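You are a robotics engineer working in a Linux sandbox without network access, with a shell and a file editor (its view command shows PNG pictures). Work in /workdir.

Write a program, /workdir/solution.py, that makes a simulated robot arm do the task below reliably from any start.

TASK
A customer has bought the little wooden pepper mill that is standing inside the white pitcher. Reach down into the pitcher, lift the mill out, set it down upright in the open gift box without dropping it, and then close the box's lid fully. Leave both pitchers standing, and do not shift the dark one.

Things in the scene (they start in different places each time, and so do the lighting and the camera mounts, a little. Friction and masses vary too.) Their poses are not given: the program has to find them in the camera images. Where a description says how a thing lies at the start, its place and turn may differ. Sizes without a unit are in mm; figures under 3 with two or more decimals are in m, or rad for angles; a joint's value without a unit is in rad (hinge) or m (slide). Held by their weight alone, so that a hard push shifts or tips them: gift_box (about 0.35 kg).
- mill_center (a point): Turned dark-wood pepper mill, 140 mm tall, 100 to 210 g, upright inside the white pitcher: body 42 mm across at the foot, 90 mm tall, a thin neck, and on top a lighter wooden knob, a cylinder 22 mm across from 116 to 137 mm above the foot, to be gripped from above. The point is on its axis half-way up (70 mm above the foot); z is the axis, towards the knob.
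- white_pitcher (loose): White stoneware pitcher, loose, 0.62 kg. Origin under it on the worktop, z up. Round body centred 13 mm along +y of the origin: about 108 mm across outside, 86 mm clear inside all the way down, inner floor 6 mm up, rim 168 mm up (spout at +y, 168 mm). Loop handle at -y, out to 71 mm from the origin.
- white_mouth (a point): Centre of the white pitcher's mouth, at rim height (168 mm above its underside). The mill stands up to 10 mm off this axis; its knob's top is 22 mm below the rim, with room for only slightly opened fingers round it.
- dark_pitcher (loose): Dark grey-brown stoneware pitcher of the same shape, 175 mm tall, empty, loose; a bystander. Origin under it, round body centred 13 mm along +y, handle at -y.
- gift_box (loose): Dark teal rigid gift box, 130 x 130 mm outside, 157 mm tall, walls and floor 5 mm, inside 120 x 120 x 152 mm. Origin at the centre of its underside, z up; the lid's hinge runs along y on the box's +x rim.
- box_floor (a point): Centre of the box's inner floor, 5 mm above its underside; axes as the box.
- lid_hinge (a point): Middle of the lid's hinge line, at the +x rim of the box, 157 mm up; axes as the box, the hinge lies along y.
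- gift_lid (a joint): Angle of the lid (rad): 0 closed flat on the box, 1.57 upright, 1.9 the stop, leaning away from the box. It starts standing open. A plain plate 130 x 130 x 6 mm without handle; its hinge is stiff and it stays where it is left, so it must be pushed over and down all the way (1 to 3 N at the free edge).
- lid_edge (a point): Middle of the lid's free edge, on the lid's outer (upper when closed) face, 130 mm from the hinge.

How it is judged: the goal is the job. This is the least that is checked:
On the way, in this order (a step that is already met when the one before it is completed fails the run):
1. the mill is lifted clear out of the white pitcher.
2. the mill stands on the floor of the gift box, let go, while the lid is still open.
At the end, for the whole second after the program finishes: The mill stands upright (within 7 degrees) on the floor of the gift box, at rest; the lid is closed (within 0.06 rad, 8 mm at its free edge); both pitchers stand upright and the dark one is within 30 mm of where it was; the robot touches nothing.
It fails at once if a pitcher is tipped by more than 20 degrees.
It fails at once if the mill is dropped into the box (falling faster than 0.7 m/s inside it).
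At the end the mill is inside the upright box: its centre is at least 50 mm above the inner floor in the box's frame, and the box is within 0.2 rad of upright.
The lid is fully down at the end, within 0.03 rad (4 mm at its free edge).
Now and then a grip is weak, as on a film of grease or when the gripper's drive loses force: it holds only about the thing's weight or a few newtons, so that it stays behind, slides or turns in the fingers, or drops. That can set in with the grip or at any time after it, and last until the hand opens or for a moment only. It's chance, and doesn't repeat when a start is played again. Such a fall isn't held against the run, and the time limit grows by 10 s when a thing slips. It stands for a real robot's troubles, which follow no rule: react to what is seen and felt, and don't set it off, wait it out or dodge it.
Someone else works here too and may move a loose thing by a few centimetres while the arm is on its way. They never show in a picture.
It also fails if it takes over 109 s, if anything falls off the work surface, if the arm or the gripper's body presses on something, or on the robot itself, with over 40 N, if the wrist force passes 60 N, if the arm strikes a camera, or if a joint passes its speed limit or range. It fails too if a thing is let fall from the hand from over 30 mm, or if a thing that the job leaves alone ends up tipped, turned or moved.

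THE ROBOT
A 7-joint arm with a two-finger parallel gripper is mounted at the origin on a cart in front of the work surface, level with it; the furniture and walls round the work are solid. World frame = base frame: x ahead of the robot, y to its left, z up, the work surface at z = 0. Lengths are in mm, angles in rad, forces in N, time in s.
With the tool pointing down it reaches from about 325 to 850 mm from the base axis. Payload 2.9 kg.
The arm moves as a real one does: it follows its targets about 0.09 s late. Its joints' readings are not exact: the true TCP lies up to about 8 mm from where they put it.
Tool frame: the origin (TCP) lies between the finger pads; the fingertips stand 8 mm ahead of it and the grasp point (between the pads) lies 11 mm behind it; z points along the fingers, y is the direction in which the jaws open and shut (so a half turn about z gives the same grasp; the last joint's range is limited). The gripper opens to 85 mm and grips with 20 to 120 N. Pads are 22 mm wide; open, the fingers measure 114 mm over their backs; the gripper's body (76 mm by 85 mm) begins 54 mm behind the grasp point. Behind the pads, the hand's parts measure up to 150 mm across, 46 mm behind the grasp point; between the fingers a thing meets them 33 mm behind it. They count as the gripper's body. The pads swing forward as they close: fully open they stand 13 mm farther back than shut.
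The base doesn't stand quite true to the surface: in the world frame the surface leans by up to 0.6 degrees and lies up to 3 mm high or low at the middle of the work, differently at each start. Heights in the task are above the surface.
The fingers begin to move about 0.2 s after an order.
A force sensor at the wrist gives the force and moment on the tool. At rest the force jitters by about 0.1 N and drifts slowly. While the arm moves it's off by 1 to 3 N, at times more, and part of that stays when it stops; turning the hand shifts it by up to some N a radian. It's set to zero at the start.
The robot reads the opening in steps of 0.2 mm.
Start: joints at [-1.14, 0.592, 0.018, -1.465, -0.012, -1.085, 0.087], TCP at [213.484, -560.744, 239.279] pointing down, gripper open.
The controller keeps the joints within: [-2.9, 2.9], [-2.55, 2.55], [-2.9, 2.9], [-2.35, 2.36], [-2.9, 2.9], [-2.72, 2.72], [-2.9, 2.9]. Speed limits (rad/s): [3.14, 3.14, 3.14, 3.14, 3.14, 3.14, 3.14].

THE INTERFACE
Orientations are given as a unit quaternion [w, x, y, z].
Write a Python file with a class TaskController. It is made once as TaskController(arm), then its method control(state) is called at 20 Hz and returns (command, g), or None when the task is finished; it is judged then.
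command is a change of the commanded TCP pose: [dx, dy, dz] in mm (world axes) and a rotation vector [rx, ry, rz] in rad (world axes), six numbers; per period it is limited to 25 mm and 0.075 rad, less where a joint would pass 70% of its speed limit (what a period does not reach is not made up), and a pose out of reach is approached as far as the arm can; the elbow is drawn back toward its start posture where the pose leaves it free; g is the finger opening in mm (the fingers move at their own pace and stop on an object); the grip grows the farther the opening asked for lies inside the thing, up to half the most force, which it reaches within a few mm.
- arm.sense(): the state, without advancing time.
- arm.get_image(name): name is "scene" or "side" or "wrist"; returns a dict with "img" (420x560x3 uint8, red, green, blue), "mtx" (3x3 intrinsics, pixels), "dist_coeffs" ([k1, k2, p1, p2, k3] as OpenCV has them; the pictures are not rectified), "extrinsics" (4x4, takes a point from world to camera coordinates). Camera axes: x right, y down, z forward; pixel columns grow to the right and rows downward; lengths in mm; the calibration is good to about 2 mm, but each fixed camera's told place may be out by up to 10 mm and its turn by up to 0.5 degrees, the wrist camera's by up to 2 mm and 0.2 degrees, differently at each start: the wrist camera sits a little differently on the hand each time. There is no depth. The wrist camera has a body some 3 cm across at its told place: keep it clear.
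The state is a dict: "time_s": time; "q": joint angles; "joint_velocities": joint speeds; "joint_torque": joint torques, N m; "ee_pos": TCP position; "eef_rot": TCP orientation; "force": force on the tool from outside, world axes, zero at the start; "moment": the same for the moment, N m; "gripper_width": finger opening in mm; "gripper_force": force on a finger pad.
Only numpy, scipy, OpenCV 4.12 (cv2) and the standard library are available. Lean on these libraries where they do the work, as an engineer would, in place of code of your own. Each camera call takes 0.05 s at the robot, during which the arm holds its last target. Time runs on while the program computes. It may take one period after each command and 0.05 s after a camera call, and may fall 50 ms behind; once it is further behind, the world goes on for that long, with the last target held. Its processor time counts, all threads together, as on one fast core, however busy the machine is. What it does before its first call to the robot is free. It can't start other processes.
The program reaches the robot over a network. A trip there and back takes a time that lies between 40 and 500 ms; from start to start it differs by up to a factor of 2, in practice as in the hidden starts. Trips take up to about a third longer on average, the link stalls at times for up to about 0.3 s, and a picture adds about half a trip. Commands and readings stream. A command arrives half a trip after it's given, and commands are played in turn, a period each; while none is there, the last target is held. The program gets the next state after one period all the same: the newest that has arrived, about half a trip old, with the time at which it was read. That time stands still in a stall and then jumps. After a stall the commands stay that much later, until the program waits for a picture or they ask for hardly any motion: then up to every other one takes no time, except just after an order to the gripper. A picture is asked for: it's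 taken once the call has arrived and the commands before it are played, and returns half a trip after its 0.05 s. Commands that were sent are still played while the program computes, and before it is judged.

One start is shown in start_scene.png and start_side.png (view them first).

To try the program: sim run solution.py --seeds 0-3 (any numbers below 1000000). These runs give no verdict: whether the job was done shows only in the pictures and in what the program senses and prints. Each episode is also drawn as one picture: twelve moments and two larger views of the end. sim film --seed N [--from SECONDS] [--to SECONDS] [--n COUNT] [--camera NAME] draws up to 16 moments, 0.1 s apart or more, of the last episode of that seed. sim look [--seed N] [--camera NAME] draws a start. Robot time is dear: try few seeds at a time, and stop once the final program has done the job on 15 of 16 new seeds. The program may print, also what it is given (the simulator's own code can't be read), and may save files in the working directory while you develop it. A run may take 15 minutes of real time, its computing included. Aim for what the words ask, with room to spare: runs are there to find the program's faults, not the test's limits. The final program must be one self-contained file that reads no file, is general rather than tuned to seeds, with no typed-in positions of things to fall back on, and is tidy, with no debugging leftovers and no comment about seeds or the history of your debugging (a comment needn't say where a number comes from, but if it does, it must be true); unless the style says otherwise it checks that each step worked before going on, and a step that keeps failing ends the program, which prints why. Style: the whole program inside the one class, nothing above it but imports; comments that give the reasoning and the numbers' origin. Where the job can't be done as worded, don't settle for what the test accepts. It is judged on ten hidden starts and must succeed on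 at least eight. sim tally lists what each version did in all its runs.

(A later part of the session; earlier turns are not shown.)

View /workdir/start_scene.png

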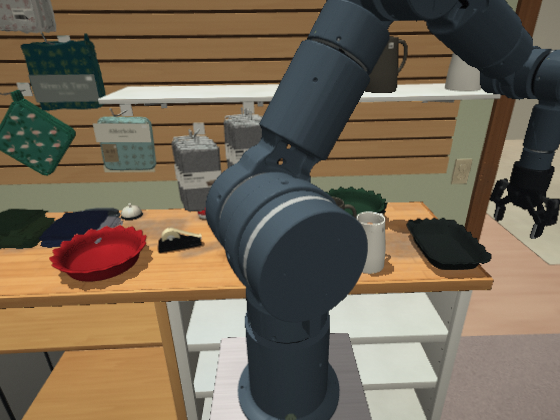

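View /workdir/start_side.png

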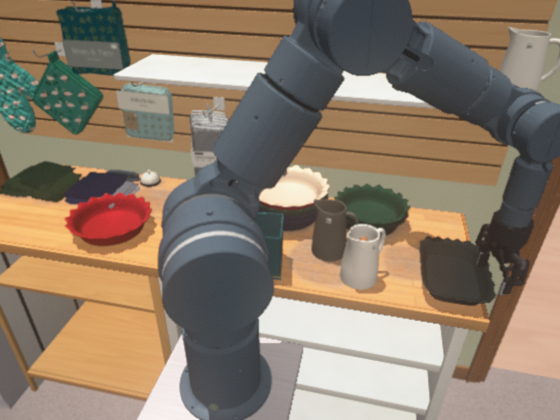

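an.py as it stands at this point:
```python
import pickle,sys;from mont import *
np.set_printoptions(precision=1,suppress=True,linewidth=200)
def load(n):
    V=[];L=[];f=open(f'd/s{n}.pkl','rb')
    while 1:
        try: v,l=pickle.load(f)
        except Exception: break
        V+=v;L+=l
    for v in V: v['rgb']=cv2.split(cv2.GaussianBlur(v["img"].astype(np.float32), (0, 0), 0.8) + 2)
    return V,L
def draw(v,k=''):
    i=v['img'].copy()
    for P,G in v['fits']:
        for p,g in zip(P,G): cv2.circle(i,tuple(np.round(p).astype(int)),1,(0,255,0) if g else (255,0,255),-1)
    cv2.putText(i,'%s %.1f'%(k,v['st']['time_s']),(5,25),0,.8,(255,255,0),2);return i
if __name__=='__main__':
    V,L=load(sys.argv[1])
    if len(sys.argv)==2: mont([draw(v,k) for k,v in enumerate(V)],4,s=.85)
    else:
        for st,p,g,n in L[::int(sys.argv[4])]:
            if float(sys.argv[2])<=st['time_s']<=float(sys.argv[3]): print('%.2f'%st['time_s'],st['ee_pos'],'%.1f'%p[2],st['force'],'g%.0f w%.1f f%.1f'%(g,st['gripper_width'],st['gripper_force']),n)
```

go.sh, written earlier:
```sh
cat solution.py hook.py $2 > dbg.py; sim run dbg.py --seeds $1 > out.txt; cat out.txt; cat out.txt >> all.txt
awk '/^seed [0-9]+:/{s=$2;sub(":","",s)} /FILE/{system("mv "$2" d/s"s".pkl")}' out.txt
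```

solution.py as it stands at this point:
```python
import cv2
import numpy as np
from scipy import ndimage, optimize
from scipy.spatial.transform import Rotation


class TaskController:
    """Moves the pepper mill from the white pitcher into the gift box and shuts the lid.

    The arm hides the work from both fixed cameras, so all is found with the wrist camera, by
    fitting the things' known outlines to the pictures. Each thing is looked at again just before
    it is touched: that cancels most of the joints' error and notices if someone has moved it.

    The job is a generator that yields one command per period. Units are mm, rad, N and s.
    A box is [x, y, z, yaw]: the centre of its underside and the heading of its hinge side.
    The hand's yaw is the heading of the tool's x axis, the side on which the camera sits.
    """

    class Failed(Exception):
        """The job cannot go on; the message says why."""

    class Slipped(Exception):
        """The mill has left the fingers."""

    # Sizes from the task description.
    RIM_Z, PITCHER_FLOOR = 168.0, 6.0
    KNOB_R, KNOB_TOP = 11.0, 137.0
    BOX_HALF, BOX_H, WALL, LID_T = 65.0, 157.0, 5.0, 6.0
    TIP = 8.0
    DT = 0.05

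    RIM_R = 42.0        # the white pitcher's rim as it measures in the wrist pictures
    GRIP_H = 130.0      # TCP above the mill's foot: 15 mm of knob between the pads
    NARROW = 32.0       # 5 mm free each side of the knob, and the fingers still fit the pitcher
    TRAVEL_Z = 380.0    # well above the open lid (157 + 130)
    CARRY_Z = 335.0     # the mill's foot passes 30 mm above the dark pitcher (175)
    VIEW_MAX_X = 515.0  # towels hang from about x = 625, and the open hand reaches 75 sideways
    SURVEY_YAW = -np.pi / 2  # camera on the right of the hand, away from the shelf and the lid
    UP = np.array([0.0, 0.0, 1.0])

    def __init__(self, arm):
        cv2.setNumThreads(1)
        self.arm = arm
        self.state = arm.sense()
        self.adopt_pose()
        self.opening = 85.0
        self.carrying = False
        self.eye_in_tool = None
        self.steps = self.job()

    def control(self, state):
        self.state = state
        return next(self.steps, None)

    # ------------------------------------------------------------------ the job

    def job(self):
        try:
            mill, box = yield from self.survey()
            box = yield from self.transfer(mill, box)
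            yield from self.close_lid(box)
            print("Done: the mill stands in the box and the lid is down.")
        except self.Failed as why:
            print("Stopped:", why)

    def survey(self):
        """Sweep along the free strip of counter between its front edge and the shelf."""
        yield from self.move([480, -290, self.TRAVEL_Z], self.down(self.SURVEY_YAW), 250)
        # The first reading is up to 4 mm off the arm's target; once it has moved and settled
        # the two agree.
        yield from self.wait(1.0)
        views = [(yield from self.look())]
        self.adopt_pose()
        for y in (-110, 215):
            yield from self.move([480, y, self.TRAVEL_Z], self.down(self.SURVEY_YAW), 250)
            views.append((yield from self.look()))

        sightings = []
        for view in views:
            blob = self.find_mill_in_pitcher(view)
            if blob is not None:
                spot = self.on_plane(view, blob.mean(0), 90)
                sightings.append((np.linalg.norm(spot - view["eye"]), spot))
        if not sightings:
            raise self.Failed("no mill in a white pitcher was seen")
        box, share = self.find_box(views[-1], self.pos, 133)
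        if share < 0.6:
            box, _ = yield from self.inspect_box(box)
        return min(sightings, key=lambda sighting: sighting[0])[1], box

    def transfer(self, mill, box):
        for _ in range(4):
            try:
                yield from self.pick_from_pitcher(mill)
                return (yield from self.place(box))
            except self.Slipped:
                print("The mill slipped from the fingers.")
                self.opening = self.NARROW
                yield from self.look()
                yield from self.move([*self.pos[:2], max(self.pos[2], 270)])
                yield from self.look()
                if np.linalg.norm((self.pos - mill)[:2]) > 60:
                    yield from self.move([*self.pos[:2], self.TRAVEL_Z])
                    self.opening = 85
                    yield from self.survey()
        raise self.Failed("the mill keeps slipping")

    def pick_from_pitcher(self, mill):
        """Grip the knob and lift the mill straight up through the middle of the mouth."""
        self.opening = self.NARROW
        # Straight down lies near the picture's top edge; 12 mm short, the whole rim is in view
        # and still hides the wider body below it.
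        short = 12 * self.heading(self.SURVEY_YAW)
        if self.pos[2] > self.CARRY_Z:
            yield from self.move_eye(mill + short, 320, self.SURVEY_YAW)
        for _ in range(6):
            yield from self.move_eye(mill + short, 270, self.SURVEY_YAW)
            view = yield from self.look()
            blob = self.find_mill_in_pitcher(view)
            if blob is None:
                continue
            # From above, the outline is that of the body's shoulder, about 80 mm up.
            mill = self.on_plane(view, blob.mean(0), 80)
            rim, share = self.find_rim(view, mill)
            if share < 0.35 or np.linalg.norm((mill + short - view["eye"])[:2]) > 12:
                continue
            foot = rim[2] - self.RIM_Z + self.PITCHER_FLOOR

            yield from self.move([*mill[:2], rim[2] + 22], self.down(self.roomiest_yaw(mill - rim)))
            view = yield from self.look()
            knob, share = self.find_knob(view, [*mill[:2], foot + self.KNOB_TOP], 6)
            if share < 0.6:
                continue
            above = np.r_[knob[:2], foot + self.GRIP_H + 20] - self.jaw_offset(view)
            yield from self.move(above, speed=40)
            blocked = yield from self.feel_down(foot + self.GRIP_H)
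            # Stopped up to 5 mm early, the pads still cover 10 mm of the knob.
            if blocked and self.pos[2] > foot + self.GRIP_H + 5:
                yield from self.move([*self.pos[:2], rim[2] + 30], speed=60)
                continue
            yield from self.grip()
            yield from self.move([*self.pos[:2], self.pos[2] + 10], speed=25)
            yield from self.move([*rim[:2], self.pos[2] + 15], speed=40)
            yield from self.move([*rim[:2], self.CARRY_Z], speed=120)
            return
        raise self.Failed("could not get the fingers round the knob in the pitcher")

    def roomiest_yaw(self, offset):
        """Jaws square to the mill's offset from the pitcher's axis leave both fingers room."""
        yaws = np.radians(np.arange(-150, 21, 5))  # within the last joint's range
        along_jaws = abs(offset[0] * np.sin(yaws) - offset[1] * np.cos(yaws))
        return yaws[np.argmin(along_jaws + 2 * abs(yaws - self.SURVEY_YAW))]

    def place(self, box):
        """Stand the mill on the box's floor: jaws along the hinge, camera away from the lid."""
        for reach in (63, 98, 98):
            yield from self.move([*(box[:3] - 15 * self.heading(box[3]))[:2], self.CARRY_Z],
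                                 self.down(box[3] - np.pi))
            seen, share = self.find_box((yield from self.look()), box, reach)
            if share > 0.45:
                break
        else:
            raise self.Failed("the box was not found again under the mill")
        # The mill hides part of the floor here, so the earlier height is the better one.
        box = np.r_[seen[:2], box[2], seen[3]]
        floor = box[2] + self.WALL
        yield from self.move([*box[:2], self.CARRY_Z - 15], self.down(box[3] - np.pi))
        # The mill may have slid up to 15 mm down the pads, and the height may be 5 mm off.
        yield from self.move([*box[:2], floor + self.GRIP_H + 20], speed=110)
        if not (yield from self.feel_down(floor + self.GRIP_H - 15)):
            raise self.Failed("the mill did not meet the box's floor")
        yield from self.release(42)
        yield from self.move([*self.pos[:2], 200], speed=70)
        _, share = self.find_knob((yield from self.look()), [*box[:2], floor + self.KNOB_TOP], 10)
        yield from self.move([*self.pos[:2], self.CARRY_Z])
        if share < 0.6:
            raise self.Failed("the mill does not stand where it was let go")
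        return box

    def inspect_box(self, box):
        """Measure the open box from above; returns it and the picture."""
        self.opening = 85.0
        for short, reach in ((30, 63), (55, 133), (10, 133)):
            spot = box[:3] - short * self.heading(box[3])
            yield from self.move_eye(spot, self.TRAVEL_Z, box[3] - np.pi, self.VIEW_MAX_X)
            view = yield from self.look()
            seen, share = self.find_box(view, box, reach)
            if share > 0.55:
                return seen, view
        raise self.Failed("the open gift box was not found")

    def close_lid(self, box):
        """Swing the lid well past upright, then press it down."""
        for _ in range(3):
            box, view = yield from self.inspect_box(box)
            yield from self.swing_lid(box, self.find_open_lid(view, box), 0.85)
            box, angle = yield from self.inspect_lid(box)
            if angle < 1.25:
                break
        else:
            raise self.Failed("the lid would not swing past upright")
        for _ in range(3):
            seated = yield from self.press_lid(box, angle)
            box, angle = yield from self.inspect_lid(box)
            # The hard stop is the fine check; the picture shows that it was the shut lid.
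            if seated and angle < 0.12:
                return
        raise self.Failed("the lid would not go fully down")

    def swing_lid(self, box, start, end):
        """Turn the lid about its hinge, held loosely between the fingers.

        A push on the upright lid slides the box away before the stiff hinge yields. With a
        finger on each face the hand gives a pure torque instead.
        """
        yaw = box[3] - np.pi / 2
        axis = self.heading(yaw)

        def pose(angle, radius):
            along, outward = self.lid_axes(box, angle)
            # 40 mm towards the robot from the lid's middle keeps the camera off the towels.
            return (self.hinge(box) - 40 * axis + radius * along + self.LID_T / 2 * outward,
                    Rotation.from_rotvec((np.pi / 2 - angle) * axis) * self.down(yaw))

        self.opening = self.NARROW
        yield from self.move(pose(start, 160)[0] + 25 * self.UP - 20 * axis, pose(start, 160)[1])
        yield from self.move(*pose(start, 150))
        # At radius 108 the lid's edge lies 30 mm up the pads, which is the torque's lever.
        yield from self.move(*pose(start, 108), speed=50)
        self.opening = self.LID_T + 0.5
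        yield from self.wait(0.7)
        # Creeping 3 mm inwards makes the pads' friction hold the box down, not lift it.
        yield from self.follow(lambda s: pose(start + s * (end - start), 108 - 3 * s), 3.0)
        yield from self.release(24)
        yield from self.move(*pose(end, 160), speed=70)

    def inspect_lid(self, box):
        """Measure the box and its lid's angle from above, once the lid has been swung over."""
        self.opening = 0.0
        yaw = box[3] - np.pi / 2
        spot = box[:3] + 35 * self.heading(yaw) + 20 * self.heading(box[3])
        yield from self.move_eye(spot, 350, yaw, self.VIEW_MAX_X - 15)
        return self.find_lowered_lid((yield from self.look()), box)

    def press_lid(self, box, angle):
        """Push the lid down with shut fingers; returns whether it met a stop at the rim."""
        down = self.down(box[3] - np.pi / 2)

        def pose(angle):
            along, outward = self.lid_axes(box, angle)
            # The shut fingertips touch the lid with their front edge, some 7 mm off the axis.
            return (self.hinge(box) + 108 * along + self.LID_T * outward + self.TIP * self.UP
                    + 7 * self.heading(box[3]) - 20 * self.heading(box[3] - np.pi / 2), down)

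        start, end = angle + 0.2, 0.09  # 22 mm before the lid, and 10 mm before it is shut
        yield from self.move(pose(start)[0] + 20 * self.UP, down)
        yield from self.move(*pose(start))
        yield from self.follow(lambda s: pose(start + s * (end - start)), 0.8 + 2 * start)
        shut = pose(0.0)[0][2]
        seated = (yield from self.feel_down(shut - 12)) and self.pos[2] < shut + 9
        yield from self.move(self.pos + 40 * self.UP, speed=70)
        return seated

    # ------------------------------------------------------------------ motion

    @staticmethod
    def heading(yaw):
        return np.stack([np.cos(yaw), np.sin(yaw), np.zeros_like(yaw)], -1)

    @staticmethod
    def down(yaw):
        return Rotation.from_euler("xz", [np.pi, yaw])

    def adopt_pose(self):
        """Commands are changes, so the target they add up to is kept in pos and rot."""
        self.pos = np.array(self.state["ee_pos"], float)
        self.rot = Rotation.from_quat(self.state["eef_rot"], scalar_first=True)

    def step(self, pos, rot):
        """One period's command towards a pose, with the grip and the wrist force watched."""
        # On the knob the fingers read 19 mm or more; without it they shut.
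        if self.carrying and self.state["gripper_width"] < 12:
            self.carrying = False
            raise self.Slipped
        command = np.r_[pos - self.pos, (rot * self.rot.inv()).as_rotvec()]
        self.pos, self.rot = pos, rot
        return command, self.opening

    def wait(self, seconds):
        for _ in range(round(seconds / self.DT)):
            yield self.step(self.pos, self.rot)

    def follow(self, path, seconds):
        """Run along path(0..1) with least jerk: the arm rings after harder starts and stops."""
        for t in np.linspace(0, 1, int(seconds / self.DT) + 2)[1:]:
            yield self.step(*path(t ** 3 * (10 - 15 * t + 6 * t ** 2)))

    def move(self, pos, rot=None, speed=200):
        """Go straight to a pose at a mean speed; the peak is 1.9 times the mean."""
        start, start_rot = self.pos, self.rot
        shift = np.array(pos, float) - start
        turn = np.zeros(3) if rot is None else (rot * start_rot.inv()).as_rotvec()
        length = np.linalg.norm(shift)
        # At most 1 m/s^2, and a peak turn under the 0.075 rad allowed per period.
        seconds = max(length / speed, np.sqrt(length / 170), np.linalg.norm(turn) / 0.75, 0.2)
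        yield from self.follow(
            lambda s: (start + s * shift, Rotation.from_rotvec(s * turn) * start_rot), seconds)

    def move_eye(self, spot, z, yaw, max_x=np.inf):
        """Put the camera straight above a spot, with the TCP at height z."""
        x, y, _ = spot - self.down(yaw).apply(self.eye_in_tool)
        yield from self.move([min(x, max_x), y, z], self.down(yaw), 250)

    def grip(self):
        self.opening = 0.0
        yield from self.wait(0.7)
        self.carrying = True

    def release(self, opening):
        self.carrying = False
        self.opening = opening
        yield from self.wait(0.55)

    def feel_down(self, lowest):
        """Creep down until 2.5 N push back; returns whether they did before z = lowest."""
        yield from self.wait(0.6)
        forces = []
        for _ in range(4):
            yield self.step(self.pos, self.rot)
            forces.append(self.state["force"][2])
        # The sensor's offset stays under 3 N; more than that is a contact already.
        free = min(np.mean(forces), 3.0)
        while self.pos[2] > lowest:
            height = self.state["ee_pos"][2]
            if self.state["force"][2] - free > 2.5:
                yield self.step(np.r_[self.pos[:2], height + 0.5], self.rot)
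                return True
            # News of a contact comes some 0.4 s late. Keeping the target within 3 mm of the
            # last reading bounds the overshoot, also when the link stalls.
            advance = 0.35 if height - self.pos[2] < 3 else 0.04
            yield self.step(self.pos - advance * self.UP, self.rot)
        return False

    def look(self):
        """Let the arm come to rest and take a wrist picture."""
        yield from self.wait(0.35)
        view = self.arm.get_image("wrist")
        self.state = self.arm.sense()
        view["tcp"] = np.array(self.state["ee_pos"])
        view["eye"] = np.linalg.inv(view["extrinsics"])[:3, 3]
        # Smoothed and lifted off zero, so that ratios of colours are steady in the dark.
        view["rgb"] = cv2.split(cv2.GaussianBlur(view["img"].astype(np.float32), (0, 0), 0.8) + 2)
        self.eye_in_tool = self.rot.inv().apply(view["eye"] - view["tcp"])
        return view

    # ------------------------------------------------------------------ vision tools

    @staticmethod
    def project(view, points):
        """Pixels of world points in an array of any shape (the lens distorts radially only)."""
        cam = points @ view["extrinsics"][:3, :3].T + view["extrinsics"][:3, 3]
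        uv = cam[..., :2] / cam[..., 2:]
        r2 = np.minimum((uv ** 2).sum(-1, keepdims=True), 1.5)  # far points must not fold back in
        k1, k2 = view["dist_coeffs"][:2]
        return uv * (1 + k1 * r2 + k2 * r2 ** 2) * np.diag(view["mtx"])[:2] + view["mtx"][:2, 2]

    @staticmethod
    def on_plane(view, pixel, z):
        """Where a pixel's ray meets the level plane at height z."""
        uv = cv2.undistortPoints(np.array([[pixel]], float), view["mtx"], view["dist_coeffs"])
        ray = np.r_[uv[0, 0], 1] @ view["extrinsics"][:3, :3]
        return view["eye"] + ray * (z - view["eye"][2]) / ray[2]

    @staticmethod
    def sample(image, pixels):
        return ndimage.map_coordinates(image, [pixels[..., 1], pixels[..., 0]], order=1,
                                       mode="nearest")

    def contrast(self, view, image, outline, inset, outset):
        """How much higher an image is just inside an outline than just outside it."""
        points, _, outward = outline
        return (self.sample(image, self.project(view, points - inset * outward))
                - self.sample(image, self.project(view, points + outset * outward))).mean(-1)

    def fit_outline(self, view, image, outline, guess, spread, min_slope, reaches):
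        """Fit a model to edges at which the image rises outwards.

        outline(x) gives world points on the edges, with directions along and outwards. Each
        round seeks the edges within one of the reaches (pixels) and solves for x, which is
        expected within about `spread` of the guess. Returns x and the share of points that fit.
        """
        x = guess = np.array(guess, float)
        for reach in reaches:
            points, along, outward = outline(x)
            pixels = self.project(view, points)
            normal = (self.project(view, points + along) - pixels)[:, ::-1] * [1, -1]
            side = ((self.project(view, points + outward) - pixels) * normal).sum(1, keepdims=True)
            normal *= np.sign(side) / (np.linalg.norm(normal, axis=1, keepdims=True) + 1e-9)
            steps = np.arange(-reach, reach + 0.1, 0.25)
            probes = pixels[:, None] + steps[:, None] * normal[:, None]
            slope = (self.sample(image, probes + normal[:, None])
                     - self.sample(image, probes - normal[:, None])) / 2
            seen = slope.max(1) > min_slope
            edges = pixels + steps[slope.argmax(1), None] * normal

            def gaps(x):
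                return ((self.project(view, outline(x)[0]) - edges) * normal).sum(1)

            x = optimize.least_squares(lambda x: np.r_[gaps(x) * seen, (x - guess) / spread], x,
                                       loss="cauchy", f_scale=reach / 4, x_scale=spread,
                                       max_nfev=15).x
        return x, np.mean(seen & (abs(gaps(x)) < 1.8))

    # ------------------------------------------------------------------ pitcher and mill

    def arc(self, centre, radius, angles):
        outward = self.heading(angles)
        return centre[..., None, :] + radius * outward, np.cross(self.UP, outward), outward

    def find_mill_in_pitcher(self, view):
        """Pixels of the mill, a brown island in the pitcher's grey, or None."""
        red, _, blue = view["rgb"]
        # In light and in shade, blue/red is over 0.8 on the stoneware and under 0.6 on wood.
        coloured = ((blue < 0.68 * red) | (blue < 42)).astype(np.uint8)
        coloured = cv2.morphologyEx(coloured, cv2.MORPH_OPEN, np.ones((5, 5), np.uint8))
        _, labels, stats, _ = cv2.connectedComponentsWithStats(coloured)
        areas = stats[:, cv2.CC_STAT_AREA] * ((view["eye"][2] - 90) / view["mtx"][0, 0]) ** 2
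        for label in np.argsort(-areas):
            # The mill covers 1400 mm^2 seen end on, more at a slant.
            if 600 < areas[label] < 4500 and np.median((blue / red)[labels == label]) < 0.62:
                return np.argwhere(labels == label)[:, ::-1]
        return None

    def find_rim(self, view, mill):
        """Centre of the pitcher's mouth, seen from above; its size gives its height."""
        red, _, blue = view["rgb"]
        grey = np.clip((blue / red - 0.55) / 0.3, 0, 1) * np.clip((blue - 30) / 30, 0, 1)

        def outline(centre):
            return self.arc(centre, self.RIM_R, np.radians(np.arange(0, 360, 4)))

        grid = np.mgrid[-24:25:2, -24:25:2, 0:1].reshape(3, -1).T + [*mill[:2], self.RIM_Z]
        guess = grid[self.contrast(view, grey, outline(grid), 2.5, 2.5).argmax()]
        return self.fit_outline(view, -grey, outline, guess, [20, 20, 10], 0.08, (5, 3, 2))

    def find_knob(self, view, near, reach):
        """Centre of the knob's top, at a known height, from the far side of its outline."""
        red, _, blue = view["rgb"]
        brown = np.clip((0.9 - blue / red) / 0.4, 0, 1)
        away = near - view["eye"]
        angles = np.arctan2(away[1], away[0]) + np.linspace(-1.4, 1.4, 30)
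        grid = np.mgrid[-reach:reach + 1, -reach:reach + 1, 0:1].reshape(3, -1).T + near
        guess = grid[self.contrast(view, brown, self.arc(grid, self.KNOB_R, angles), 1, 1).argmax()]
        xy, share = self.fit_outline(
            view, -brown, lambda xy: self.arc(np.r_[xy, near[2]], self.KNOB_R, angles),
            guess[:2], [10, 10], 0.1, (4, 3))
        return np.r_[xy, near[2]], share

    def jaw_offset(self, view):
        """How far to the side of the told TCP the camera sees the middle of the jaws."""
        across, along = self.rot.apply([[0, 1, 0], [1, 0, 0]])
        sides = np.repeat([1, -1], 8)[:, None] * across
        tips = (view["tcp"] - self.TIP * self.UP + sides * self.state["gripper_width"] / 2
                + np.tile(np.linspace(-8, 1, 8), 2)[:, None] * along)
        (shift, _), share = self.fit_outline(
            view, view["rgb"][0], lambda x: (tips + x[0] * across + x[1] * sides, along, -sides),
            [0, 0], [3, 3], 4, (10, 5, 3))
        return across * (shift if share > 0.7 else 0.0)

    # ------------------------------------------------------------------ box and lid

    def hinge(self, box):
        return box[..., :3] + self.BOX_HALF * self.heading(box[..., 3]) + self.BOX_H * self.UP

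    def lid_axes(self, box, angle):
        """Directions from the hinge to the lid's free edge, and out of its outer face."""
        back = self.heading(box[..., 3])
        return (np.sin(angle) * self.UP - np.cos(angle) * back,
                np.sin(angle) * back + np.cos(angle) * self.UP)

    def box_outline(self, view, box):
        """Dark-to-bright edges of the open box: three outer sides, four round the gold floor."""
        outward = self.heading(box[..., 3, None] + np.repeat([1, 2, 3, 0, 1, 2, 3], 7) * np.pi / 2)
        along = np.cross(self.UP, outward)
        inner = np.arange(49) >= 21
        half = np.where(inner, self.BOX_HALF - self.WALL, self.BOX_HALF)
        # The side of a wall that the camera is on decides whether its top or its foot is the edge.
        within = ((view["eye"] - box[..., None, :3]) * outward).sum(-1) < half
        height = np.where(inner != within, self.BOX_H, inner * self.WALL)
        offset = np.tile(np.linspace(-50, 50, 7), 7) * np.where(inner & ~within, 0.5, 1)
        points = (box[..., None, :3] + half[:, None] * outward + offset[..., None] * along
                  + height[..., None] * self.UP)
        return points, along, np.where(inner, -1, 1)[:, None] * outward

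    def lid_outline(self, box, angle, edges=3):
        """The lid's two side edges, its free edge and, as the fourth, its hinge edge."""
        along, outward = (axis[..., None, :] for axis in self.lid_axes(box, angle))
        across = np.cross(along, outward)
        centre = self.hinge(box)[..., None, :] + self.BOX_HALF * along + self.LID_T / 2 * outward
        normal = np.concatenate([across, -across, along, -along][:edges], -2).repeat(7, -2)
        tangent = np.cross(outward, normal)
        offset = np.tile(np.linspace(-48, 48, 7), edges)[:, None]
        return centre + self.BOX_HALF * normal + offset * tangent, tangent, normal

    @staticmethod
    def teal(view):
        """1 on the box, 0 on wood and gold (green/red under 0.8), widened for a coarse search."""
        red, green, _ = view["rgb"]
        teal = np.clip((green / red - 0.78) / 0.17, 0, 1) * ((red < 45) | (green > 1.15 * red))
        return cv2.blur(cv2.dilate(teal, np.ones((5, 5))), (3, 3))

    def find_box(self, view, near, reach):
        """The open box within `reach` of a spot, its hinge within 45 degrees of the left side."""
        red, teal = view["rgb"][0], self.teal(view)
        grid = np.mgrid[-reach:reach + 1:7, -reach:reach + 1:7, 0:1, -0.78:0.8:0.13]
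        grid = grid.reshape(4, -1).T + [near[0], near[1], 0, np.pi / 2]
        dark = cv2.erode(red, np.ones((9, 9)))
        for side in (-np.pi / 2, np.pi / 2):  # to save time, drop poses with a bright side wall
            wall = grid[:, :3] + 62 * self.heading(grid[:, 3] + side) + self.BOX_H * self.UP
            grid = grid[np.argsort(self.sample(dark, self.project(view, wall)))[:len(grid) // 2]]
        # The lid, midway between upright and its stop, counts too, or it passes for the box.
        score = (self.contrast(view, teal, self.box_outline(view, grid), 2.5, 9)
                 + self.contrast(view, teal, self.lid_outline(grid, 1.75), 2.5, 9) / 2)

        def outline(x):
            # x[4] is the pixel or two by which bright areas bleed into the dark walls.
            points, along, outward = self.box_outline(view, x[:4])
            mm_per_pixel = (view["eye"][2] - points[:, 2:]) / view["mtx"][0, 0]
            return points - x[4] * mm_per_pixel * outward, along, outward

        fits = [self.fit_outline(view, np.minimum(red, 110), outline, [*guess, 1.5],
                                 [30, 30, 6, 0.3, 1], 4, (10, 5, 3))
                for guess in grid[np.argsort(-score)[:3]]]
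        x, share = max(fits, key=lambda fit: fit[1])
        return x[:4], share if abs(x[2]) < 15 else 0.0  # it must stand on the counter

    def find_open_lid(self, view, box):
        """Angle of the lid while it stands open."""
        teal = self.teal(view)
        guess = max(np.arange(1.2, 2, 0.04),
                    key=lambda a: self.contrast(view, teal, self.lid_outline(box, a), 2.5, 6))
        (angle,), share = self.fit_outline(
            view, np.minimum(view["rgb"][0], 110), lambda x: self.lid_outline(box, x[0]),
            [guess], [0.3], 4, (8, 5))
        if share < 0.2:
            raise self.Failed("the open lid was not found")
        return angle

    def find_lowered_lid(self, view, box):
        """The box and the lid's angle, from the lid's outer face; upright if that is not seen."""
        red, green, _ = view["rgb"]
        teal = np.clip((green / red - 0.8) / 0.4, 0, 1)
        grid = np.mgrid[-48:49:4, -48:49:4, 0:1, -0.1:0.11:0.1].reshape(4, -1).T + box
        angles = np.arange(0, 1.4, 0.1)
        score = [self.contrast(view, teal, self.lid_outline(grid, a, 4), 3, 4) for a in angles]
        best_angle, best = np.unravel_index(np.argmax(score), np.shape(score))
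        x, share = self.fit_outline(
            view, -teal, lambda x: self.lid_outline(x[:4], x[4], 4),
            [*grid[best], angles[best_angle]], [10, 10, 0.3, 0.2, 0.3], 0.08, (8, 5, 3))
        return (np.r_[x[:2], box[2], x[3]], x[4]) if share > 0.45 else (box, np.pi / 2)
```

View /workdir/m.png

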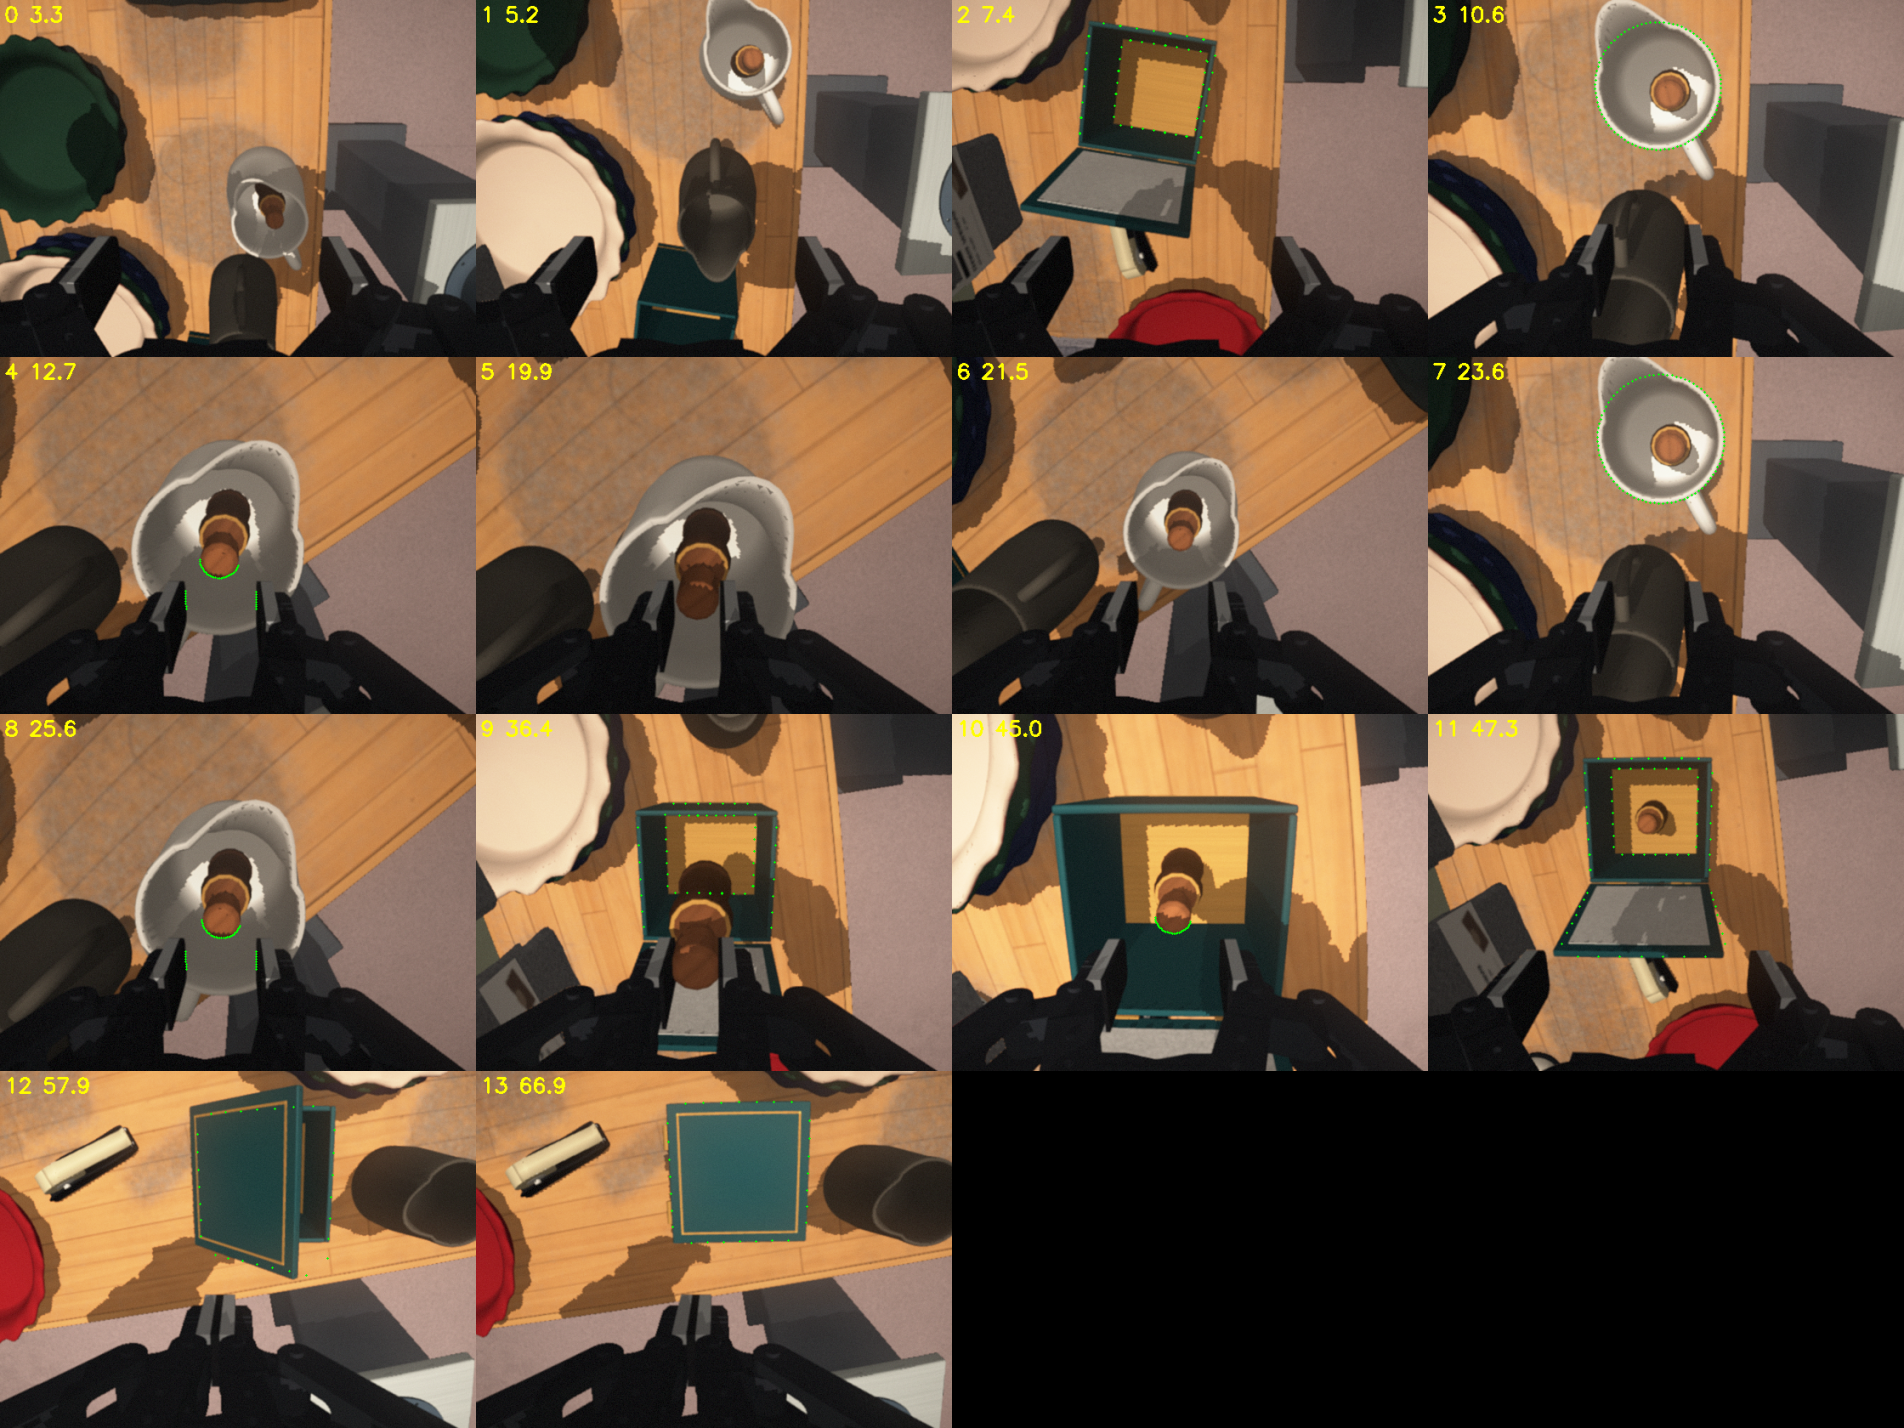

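```bash
cd /workdir; python3 an.py 1 17.3 20 2; python3 an.py 1 42.3 44 2; cp d/s1.pkl d/s1b.pkl; python3 - <<'E'
from an import *
V,L=load(1)
for st,p,g,n in L:
    if abs(st['joint_velocities']).max()>1.6: print(round(st['time_s'],2),st['joint_velocities'],n)
import solution
s=solution.TaskController.__new__(solution.TaskController)
v=V[13];b=np.array([523.36,153.62,-3.33,1.44])
r=np.arange(50,69.)
for k in range(4):
    P=b[:3]+[0,0,163]+r[:,None]*s.heading(b[3]+k*np.pi/2);print(s.sample(v['rgb'][0],s.project(v,P)).round())
print(r)
V,L=load('1a');v=V[11]['img'];print([v[y,270].tolist() for y in (20,60,100,140,170)],v[60,200],v[200,450]);v=V[12]['img'];print([v[y,272].tolist() for y in (20,60,90,110)])
E
```

```text
17.36 [ 431.4 -196.1  137.6] 135.0 [ 0.6  0.4 -0.2] g0 w32.0 f0.0 transfer/pick_from_pitcher/grip/wait
17.44 [ 431.5 -196.1  137. ] 135.0 [0.4 0.6 0.1] g0 w32.0 f0.0 transfer/pick_from_pitcher/grip/wait
17.52 [ 431.5 -196.2  136.5] 135.0 [ 0.7  0.6 -0. ] g0 w32.0 f0.0 transfer/pick_from_pitcher/grip/wait
17.67 [ 431.7 -196.2  135.6] 135.0 [0.3 0.6 0. ] g0 w32.0 f0.0 transfer/pick_from_pitcher/grip/wait
17.73 [ 431.6 -196.2  135.2] 135.0 [ 0.6  0.9 -0.1] g0 w32.0 f0.0 transfer/pick_from_pitcher/grip/wait
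17.87 [ 431.4 -196.1  135.1] 135.0 [0.6 1.  0.1] g0 w29.5 f0.0 transfer/pick_from_pitcher/grip/wait
17.93 [ 431.2 -196.2  135.1] 135.0 [-0.9  1.6 12.4] g0 w20.3 f34.9 transfer/pick_from_pitcher/grip/wait
18.06 [ 431.5 -196.3  135.4] 135.8 [1.  0.4 4.2] g0 w19.1 f58.9 transfer/pick_from_pitcher/move/follow
18.15 [ 431.3 -196.2  135.4] 139.0 [0.6 0.  3.2] g0 w19.1 f58.9 transfer/pick_from_pitcher/move/follow
18.27 [ 431.  -195.9  135.1] 142.9 [0.6 0.1 0.7] g0 w21.3 f6.9 transfer/pick_from_pitcher/move/follow
18.36 [ 430.6 -195.7  134.5] 144.9 [0.4 0.4 0.7] g0 w21.3 f6.6 transfer/pick_from_pitcher/move/follow
18.48 [ 431.3 -196.   134.7] 145.1 [ 0.2  0.3 -0.1] g0 w21.3 f6.3 transfer/pick_from_pitcher/move/follow
18.57 [ 432.4 -196.7  135.4] 147.4 [ 0.   0.5 -0.6] g0 w21.3 f6.0 transfer/pick_from_pitcher/move/follow
18.60 [ 432.7 -196.9  135.6] 152.5 [-0.   0.6 -0.6] g0 w21.3 f6.0 transfer/pick_from_pitcher/move/follow
18.77 [ 430.9 -195.9  140.4] 157.5 [-0.   1.1 -0.1] g0 w21.3 f4.1 transfer/pick_from_pitcher/move/follow
18.86 [ 431.7 -196.2  143.2] 159.9 [0.5 0.6 0.1] g0 w21.1 f6.4 transfer/pick_from_pitcher/move/follow
18.98 [ 431.9 -196.1  145.3] 160.1 [ 0.2  0.5 -0.7] g0 w20.7 f6.5 transfer/pick_from_pitcher/move/follow
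19.04 [ 432.9 -196.1  147.5] 161.5 [-0.2  0.1 -1.9] g0 w17.5 f36.1 transfer/pick_from_pitcher/move/follow
19.17 [ 438.  -196.7  154.5] 161.5 [ 0.3  0.6 -0.4] g32 w0.4 f0.0 transfer/look/wait
19.26 [ 440.6 -198.9  159.4] 161.5 [ 1.2 -0.1  0.4] g32 w0.0 f0.0 transfer/look/wait
19.33 [ 440.9 -200.2  160.7] 161.5 [0.7 0.3 0.2] g32 w0.0 f0.0 transfer/look/wait
19.47 [ 439.3 -200.8  161. ] 161.7 [ 0.3  0.3 -0.1] g32 w0.0 f0.0 transfer/move/follow
42.41 [519.7 162.9 134. ] 130.9 [-0.5  0.1 -0.9] g0 w19.1 f58.7 transfer/place/feel_down
42.49 [519.7 162.9 133.3] 130.2 [-0.3 -0.1 -1.2] g0 w19.1 f58.7 transfer/place/feel_down
42.61 [520.  163.  132.8] 133.3 [-0.8  0.5  4.4] g0 w19.1 f59.3 transfer/place/feel_down
42.70 [520.5 163.2 132.7] 133.3 [-0.7  1.1  9.6] g42 w19.1 f59.8 transfer/place/release/wait
42.81 [521.  163.3 132.6] 133.3 [-1.3  1.3 15.2] g42 w19.1 f60.5 transfer/place/release/wait
42.91 [521.5 163.6 132.5] 133.3 [-2.2  2.  20.8] g42 w19.1 f61.1 transfer/place/release/wait
43.00 [521.5 163.5 132.5] 133.3 [-2.   1.9 20.9] g42 w19.1 f61.1 transfer/place/release/wait
43.10 [521.5 163.5 132.5] 133.3 [-2.3  2.1 21.1] g42 w19.1 f61.2 transfer/place/release/wait
43.20 [520.2 163.1 131.1] 133.4 [-1.4  0.3 -0.6] g42 w26.3 f0.0 transfer/place/move/follow
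43.31 [520.9 163.3 131.8] 135.1 [-0.3  0.3  0.7] g42 w41.4 f0.0 transfer/place/move/follow
43.40 [520.2 163.1 130.9] 140.2 [-0.9 -0.4 -0.6] g42 w42.0 f0.0 transfer/place/move/follow
43.50 [520.8 163.3 131.6] 149.0 [0.4 0.1 0.6] g42 w42.0 f0.0 transfer/place/move/follow
43.59 [520.4 163.1 131.2] 160.5 [ 0.2 -0.1 -0.3] g42 w42.0 f0.0 transfer/place/move/follow
43.67 [519.2 162.7 131.5] 172.9 [ 0.1 -0.5  0.3] g42 w42.0 f0.0 transfer/place/move/follow
43.75 [517.  162.  132.1] 184.3 [-0.5 -0.5 -0.5] g42 w42.0 f0.0 transfer/place/move/follow
43.88 [513.8 161.2 141. ] 193.1 [-1.2 -0.8 -0.5] g42 w42.0 f0.0 transfer/place/move/follow
34.88 [0.7 0.  0.  0.  0.  0.  1.7] transfer/place/move/follow
34.93 [ 0.7  0.   0.  -0.   0.  -0.   1.8] transfer/place/move/follow
34.99 [ 0.7 -0.   0.   0.  -0.  -0.   1.8] transfer/place/move/follow
35.03 [ 0.7  0.  -0.   0.1  0.  -0.   1.8] transfer/place/move/follow
35.06 [ 0.7  0.   0.   0.1 -0.   0.   1.8] transfer/place/move/follow
35.11 [ 0.7  0.1  0.   0.2  0.  -0.   1.8] transfer/place/move/follow
35.18 [ 0.7  0.2  0.   0.2  0.  -0.1  1.7] transfer/place/move/follow
35.23 [ 0.6  0.2  0.   0.3  0.  -0.1  1.6] transfer/place/move/follow
56.74 [ 1.1 -0.4 -0.1  0.3 -1.2  0.2  1.8] close_lid/inspect_lid/move_eye/move/follow
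56.79 [ 1.2 -0.4 -0.1  0.4 -1.5  0.1  2. ] close_lid/inspect_lid/move_eye/move/follow
56.84 [ 1.2 -0.3 -0.   0.4 -1.6 -0.   2.1] close_lid/inspect_lid/move_eye/move/follow
56.89 [ 1.2 -0.2  0.   0.5 -1.7 -0.   2.2] close_lid/inspect_lid/move_eye/move/follow
56.94 [ 1.2 -0.   0.   0.6 -1.7 -0.3  2.1] close_lid/inspect_lid/look/wait
57.0 [ 1.1  0.   0.   0.6 -1.5 -0.6  1.9] close_lid/inspect_lid/look/wait
57.05 [ 0.9  0.1  0.   0.6 -1.3 -0.7  1.6] close_lid/inspect_lid/look/wait
[ 61.  62.  64.  81. 134. 189. 175. 118.  75.  64.  64.  64.  64.  65.  74. 107. 164. 210. 227.]
[ 56.  58.  71. 115. 174. 184. 137.  83.  61.  59.  59.  59.  62.  86. 144. 206. 228. 229. 228.]
[ 57.  57.  72. 135. 188. 168. 102.  66.  60.  60.  61.  61.  65.  91. 149. 197. 211. 211. 211.]
[ 63.  63.  63.  84. 148. 199. 165.  99.  68.  65.  66.  66.  66.  69.  98. 157. 188. 173. 155.]
[50. 51. 52. 53. 54. 55. 56. 57. 58. 59. 60. 61. 62. 63. 64. 65. 66. 67. 68.]
[[92, 56, 34], [94, 53, 34], [100, 61, 37], [162, 94, 54], [183, 108, 63]] [233 172 102] [137  90  53]
[[95, 57, 32], [102, 60, 33], [175, 102, 59], [178, 105, 61]]
```

```bash
cd /workdir; cat > ed.py <<'E'
s=open('solution.py').read()
def rep(a,b):
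    global s
    assert s.count(a)==1,(s.count(a),a); s=s.replace(a,b)
def between(a,b,n):
    global s
    i=s.index(a);j=s.index(b,i) if b else len(s); s=s[:i]+n+s[j:]
def save(): open('solution.py','w').write(s)
E
python3 - <<'E'
from ed import *
rep('''    # Sizes from''','''    class WeakGrip(Exception):
        """The fingers still have the mill, but have lost their force."""

    # Sizes from''')
rep("    GRIP_H =","    INLAY_HALF = 55.0   # the gold square on the lid's outer face, measured likewise\n    GRIP_H =")
between("            yield from self.grip()\n",'        raise self.Failed("could not get','''            if (yield from self.lift_out(rim)):
                return
''')
rep("    def roomiest_yaw",'''    def lift_out(self, rim):
        """Grip and lift. If the grip weakens over the pitcher, put the mill back: False."""
        gripped_at = self.pos[2]
        yield from self.grip()
        try:
            yield from self.while_firm(self.move(self.pos + 10 * self.UP, speed=25))
            yield from self.while_firm(self.move([*rim[:2], gripped_at + 25], speed=40))
            yield from self.while_firm(self.move([*rim[:2], self.CARRY_Z], speed=120))
            return True
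        except self.WeakGrip:
            print("The grip has weakened: putting the mill back to grip it anew.")
        yield from self.move([*self.pos[:2], min(self.pos[2], gripped_at + 22)], speed=120)
        yield from self.feel_down(gripped_at - 2)
        yield from self.release(self.NARROW)
        yield from self.move([*self.pos[:2], rim[2] + 30], speed=60)
        return False

    def while_firm(self, motion):
        """Pass a motion on while the pads press with over 25 N (a sound grip reads 59 N)."""
        for command in motion:
            # Readings from before the fingers had shut on the knob do not count.
            if self.state["gripper_width"] < 22 and self.state["gripper_force"] < 25:
                raise self.WeakGrip
            yield command

    def roomiest_yaw''')
rep('''        yield from self.wait(0.7)
        self.carrying = True''','''        for _ in range(30):
            yield self.step(self.pos, self.rot)
            if self.state["gripper_force"] > 40:
                break
        self.carrying = True''')
rep('''            # Readings from before the fingers had shut on the knob do not count.
            if self.state["gripper_width"] < 22 and self''','''            if self''')
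rep("def feel_down(self, lowest):","def feel_down(self, lowest, lead=3.0):")
rep("height + 0.5]","height + 1.5]")
rep("within 3 mm of the\n            # last reading","within `lead` of\n            # the last reading")
rep("0.35 if height - self.pos[2] < 3 else","lead / 9 if height - self.pos[2] < lead else")
rep("self.feel_down(shut - 12)) and self.pos[2] < shut + 9","self.feel_down(shut - 12, 2.0)) and self.pos[2] < shut + 9")
rep("angle + 0.2, 0.09  # 22 mm before the lid, and 10 mm","angle + 0.2, 0.065  # 22 mm before the lid, and 7 mm")
rep("self.LID_T + 0.5","self.LID_T + 2")
rep('''a peak turn under the 0.075 rad allowed per period.''','''turns slow enough that the controller never cuts a command short.''')
rep("np.linalg.norm(turn) / 0.75","np.linalg.norm(turn) / 0.6")
rep("def lid_outline(self, box, angle, edges=3):","def lid_outline(self, box, angle, edges=3, half=BOX_HALF, depth=LID_T / 2):")
rep("along + self.LID_T / 2 * outward\n        normal","along + depth * outward\n        normal")
rep("centre + self.BOX_HALF * normal","centre + half * normal")
between("    def find_lowered_lid",None,'''    def find_lowered_lid(self, view, box):
        """The box and the lid's angle, from the lid's gold inlay; upright if that is not seen."""
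        red, green, _ = view["rgb"]
        teal = np.clip((green / red - 0.9) / 0.3, 0, 1)
        line = cv2.morphologyEx(teal, cv2.MORPH_BLACKHAT, np.ones((11, 11)))
        line = cv2.GaussianBlur(line, (0, 0), 3)

        def inlay(box, angle):  # the inner edge of the line, which is about 3 mm wide
            return self.lid_outline(box, angle, 4, self.INLAY_HALF - 1.5, self.LID_T)

        grid = np.mgrid[-48:49:4, -48:49:4, 0:1, -0.2:0.21:0.1].reshape(4, -1).T + box
        angles = np.arange(0, 1.4, 0.08)
        score = np.array([self.sample(line, self.project(view, inlay(grid, a)[0])).mean(1)
                          for a in angles])
        best_angle, best = np.unravel_index(score.argmax(), score.shape)
        x, share = self.fit_outline(view, red, lambda x: inlay(x[:4], x[4]),
                                    [*grid[best], angles[best_angle]], [10, 10, 4, 0.2, 0.3],
                                    4, (6, 4, 3))
        return (np.r_[x[:2], box[2], x[3]], x[4]) if share > 0.6 else (box, np.pi / 2)
''')
save()
from an import *
import solution,time
np.set_printoptions(precision=2)
s=solution.TaskController.__new__(solution.TaskController)
V,L=load(1)
for k in (12,13): t=time.process_time();print(s.find_lowered_lid(V[k],np.array([520.5,162.9,-3,1.4])),time.process_time()-t)
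E
sh go.sh 2-7
```

```text
(array([526.61, 163.26,  -3.  ,   1.41]), np.float64(0.8122040608088574)) 0.44015600999999993
(array([523.76, 154.24,  -3.  ,   1.43]), np.float64(0.007715355626935964)) 0.46631710299999973
seed 2: ran (58.93 s, 0.84 s of it while the program computed)
  peaks (forces smoothed over 0.04 s; joint_speed as a share of its limit): {'wrist_N': 22.05, 'joint_speed': 0.47}; upsets: ['gift_box was moved 19 mm at 26.0 s']
  printed:
    FILE d/r66312268.pkl
    7.9 v2 find_box [477.14 251.73  -4.34   1.82   1.2 ] 0.96
    10.9 v3 find_rim [ 483.65 -117.68  165.52] 0.76
    12.7 v4 find_knob [ 485.4  -118.28] 1.00
    12.7 v4 jaw_offset [1.07 0.06] 1.00
    18.1 feel 133.5 False [ 486.47 -118.28  133.47] [ 0.16 -0.44  0.2 ]
    23.9 v5 find_box [477.1  251.06  -4.23   1.82   1.35] 0.90
    30.4 feel 115.7 True [477.1  251.06 136.36] [-0.31  0.06  4.38]
    32.8 v6 find_knob [477.11 253.74] 1.00
    35.4 v7 find_box [494.56 240.93  -2.66   1.82   1.25] 1.00
    35.4 v7 find_open_lid [1.79] 0.71
    46.9 v8 find_lowered_lid [502.69 227.76  -2.23   1.79   0.93] 1.00
    54.6 feel 156.3 True [490.96 188.84 169.29] [-1.62  0.06  4.54]
    57.2 v9 find_lowered_lid [502.41 226.68  -1.32   1.8   -0.02] 1.00
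    Done: the mill stands in the box and the lid is down.
seed 3: ran (37.23 s, 0.37 s of it while the program computed)
  peaks (forces smoothed over 0.04 s; joint_speed as a share of its limit): {'wrist_N': 6.56, 'joint_speed': 0.4}; upsets: ['gift_box was moved 25 mm at 27.8 s']
  printed:
    FILE d/r72324954.pkl
    7.8 v2 find_box [508.13 249.11  -4.47   1.47   1.16] 0.92
    11.7 v3 find_rim [ 440.37 -335.94  163.72] 0.73
    13.7 v4 find_knob [ 443.27 -342.76] 1.00
    13.7 v4 jaw_offset [1.93 0.35] 1.00
    19.4 feel 131.7 False [ 444.85 -341.65  131.55] [-0.02 -0.59 -0.05]
    26.4 v5 find_box [508.35 247.57  -4.78   1.47   1.31] 0.78
    32.3 feel 115.5 True [508.35 247.57 137.97] [0.13 0.76 5.39]
    34.7 v6 find_knob [510.29 257.5 ] 0.37
    Stopped: the mill does not stand where it was let go
seed 4: ran (58.74 s, 0.84 s of it while the program computed)
  peaks (forces smoothed over 0.04 s; joint_speed as a share of its limit): {'wrist_N': 26.21, 'joint_speed': 0.5}
  printed:
    FILE d/r64859722.pkl
    7.8 v2 find_box [461.9  219.25   0.6    1.83   0.51] 0.86
    10.9 v3 find_rim [ 532.21 -167.99  168.47] 0.74
    13.6 v4 find_knob [ 526.79 -165.86] 1.00
    13.6 v4 jaw_offset [ 3.47 -0.24] 1.00
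    18.7 feel 136.5 False [ 528.52 -162.86  136.36] [ 0.66 -0.24 -0.11]
    24.6 v5 find_box [462.57 219.04  -3.42   1.83   1.16] 0.80
    31.2 feel 120.6 True [462.6  219.09 137.6 ] [-0.27  0.47  2.04]
    33.6 v6 find_knob [460.99 220.57] 0.80
    36.0 v7 find_box [463.52 218.88  -2.46   1.82   1.44] 0.98
    36.0 v7 find_open_lid [1.85] 0.67
    47.5 v8 find_lowered_lid [473.46 212.28   0.04   1.82   0.86] 0.89
    54.6 feel 156.5 True [462.74 173.08 171.68] [-1.23 -0.39  7.44]
    57.0 v9 find_lowered_lid [475.03 206.87  -1.42   1.83   0.  ] 1.00
    Done: the mill stands in the box and the lid is down.
seed 5: ran (60.43 s, 0.89 s of it while the program computed)
  peaks (forces smoothed over 0.04 s; joint_speed as a share of its limit): {'wrist_N': 24.6, 'joint_speed': 0.68}
  printed:
    FILE d/r69110845.pkl
    7.6 v2 find_box [431.35 278.65   3.39   1.54   2.25] 0.78
    11.0 v3 find_rim [ 431.07 -257.17  163.13] 0.77
    12.8 v4 find_knob [ 428.44 -252.88] 1.00
    12.8 v4 jaw_offset [0.37 0.13] 1.00
    18.0 feel 131.1 False [ 428.76 -252.7   131.02] [ 0.5  -0.11  1.03]
    24.5 v5 find_box [430.64 280.64  -2.15   1.53   1.85] 0.88
    32.1 feel 123.4 True [430.64 280.64 136.36] [-0.12 -0.19  9.8 ]
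    34.5 v6 find_knob [430.88 279.92] 0.70
    36.9 v7 find_box [431.43 280.13  -2.5    1.53   1.62] 0.98
    36.9 v7 find_open_lid [1.73] 0.90
    48.4 v8 find_lowered_lid [441.54 264.97  -2.02   1.52   0.92] 1.00
    56.2 feel 156.5 True [419.67 230.71 170.06] [-2.42 -1.41  8.34]
    58.7 v9 find_lowered_lid [443.53 260.33  -2.54   1.54   0.  ] 1.00
    Done: the mill stands in the box and the lid is down.
seed 6: ran (57.32 s, 0.82 s of it while the program computed)
  peaks (forces smoothed over 0.04 s; joint_speed as a share of its limit): {'wrist_N': 32.2, 'joint_speed': 0.7}
  printed:
    FILE d/r60030109.pkl
    7.6 v2 find_box [432.89 183.24   1.94   1.36   1.25] 0.84
    10.8 v3 find_rim [ 463.64 -202.27  171.92] 0.76
    12.5 v4 find_knob [ 464.06 -199.17] 1.00
    12.5 v4 jaw_offset [0.25 0.26] 1.00
    17.6 feel 139.9 False [ 464.31 -199.19  139.89] [-0.16 -0.02 -0.12]
    23.5 v5 find_box [432.32 184.48  -0.38   1.36   0.82] 0.78
    29.6 feel 121.9 True [432.32 184.48 141.66] [0.54 0.53 5.29]
    31.9 v6 find_knob [433.63 188.12] 0.93
    34.4 v7 find_box [432.85 183.78   1.22   1.36   1.29] 1.00
    34.4 v7 find_open_lid [1.67] 0.57
    45.8 v8 find_lowered_lid [438.18 175.46   3.28   1.35   0.85] 0.89
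    53.3 feel 160.2 True [411.06 145.18 172.51] [-3.15 -0.04  8.02]
    55.7 v9 find_lowered_lid [436.89 169.45   1.09   1.36   0.02] 1.00
    Done: the mill stands in the box and the lid is down.
seed 7: ran (63.65 s, 0.74 s of it while the program computed)
  peaks (forces smoothed over 0.04 s; joint_speed as a share of its limit): {'wrist_N': 28.89, 'joint_speed': 0.46}
  printed:
    FILE d/r61498201.pkl
    8.1 v2 find_box [474.75 175.     1.19   1.84   1.03] 1.00
    11.8 v3 find_rim [ 451.51 -304.75  166.05] 0.76
    14.0 v4 find_knob [ 452.03 -304.36] 1.00
    14.0 v4 jaw_offset [1.27 0.15] 1.00
    20.4 feel 134.1 False [ 453.07 -305.09  133.75] [-0.19 -0.22  0.05]
    27.2 v5 find_box [473.34 174.66   1.13   1.84   1.97] 0.88
    34.4 feel 121.2 True [473.34 174.68 138.73] [-1.97  0.12 10.  ]
    36.8 v6 find_knob [474.34 176.25] 0.70
    39.5 v7 find_box [474.25 175.02   0.55   1.83   1.16] 1.00
    39.5 v7 find_open_lid [1.79] 0.95
    51.1 v8 find_lowered_lid [480.24 169.62   1.19   1.82   0.86] 0.93
    59.3 feel 159.6 True [469.66 130.38 171.29] [-2.67 -0.31  5.49]
    61.9 v9 find_lowered_lid [481.26 164.07   1.66   1.82  -0.01] 1.00
    Done: the mill stands in the box and the lid is down.
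seed 2 drawn, picture: /workdir/pics/film_20_2.png
seed 3 drawn, picture: /workdir/pics/film_20_3.png
seed 4 drawn, picture: /workdir/pics/film_20_4.png
seed 5 drawn, picture: /workdir/pics/film_20_5.png
seed 6 drawn, picture: /workdir/pics/film_20_6.png
seed 7 drawn, picture: /workdir/pics/film_20_7.png
6 run
```

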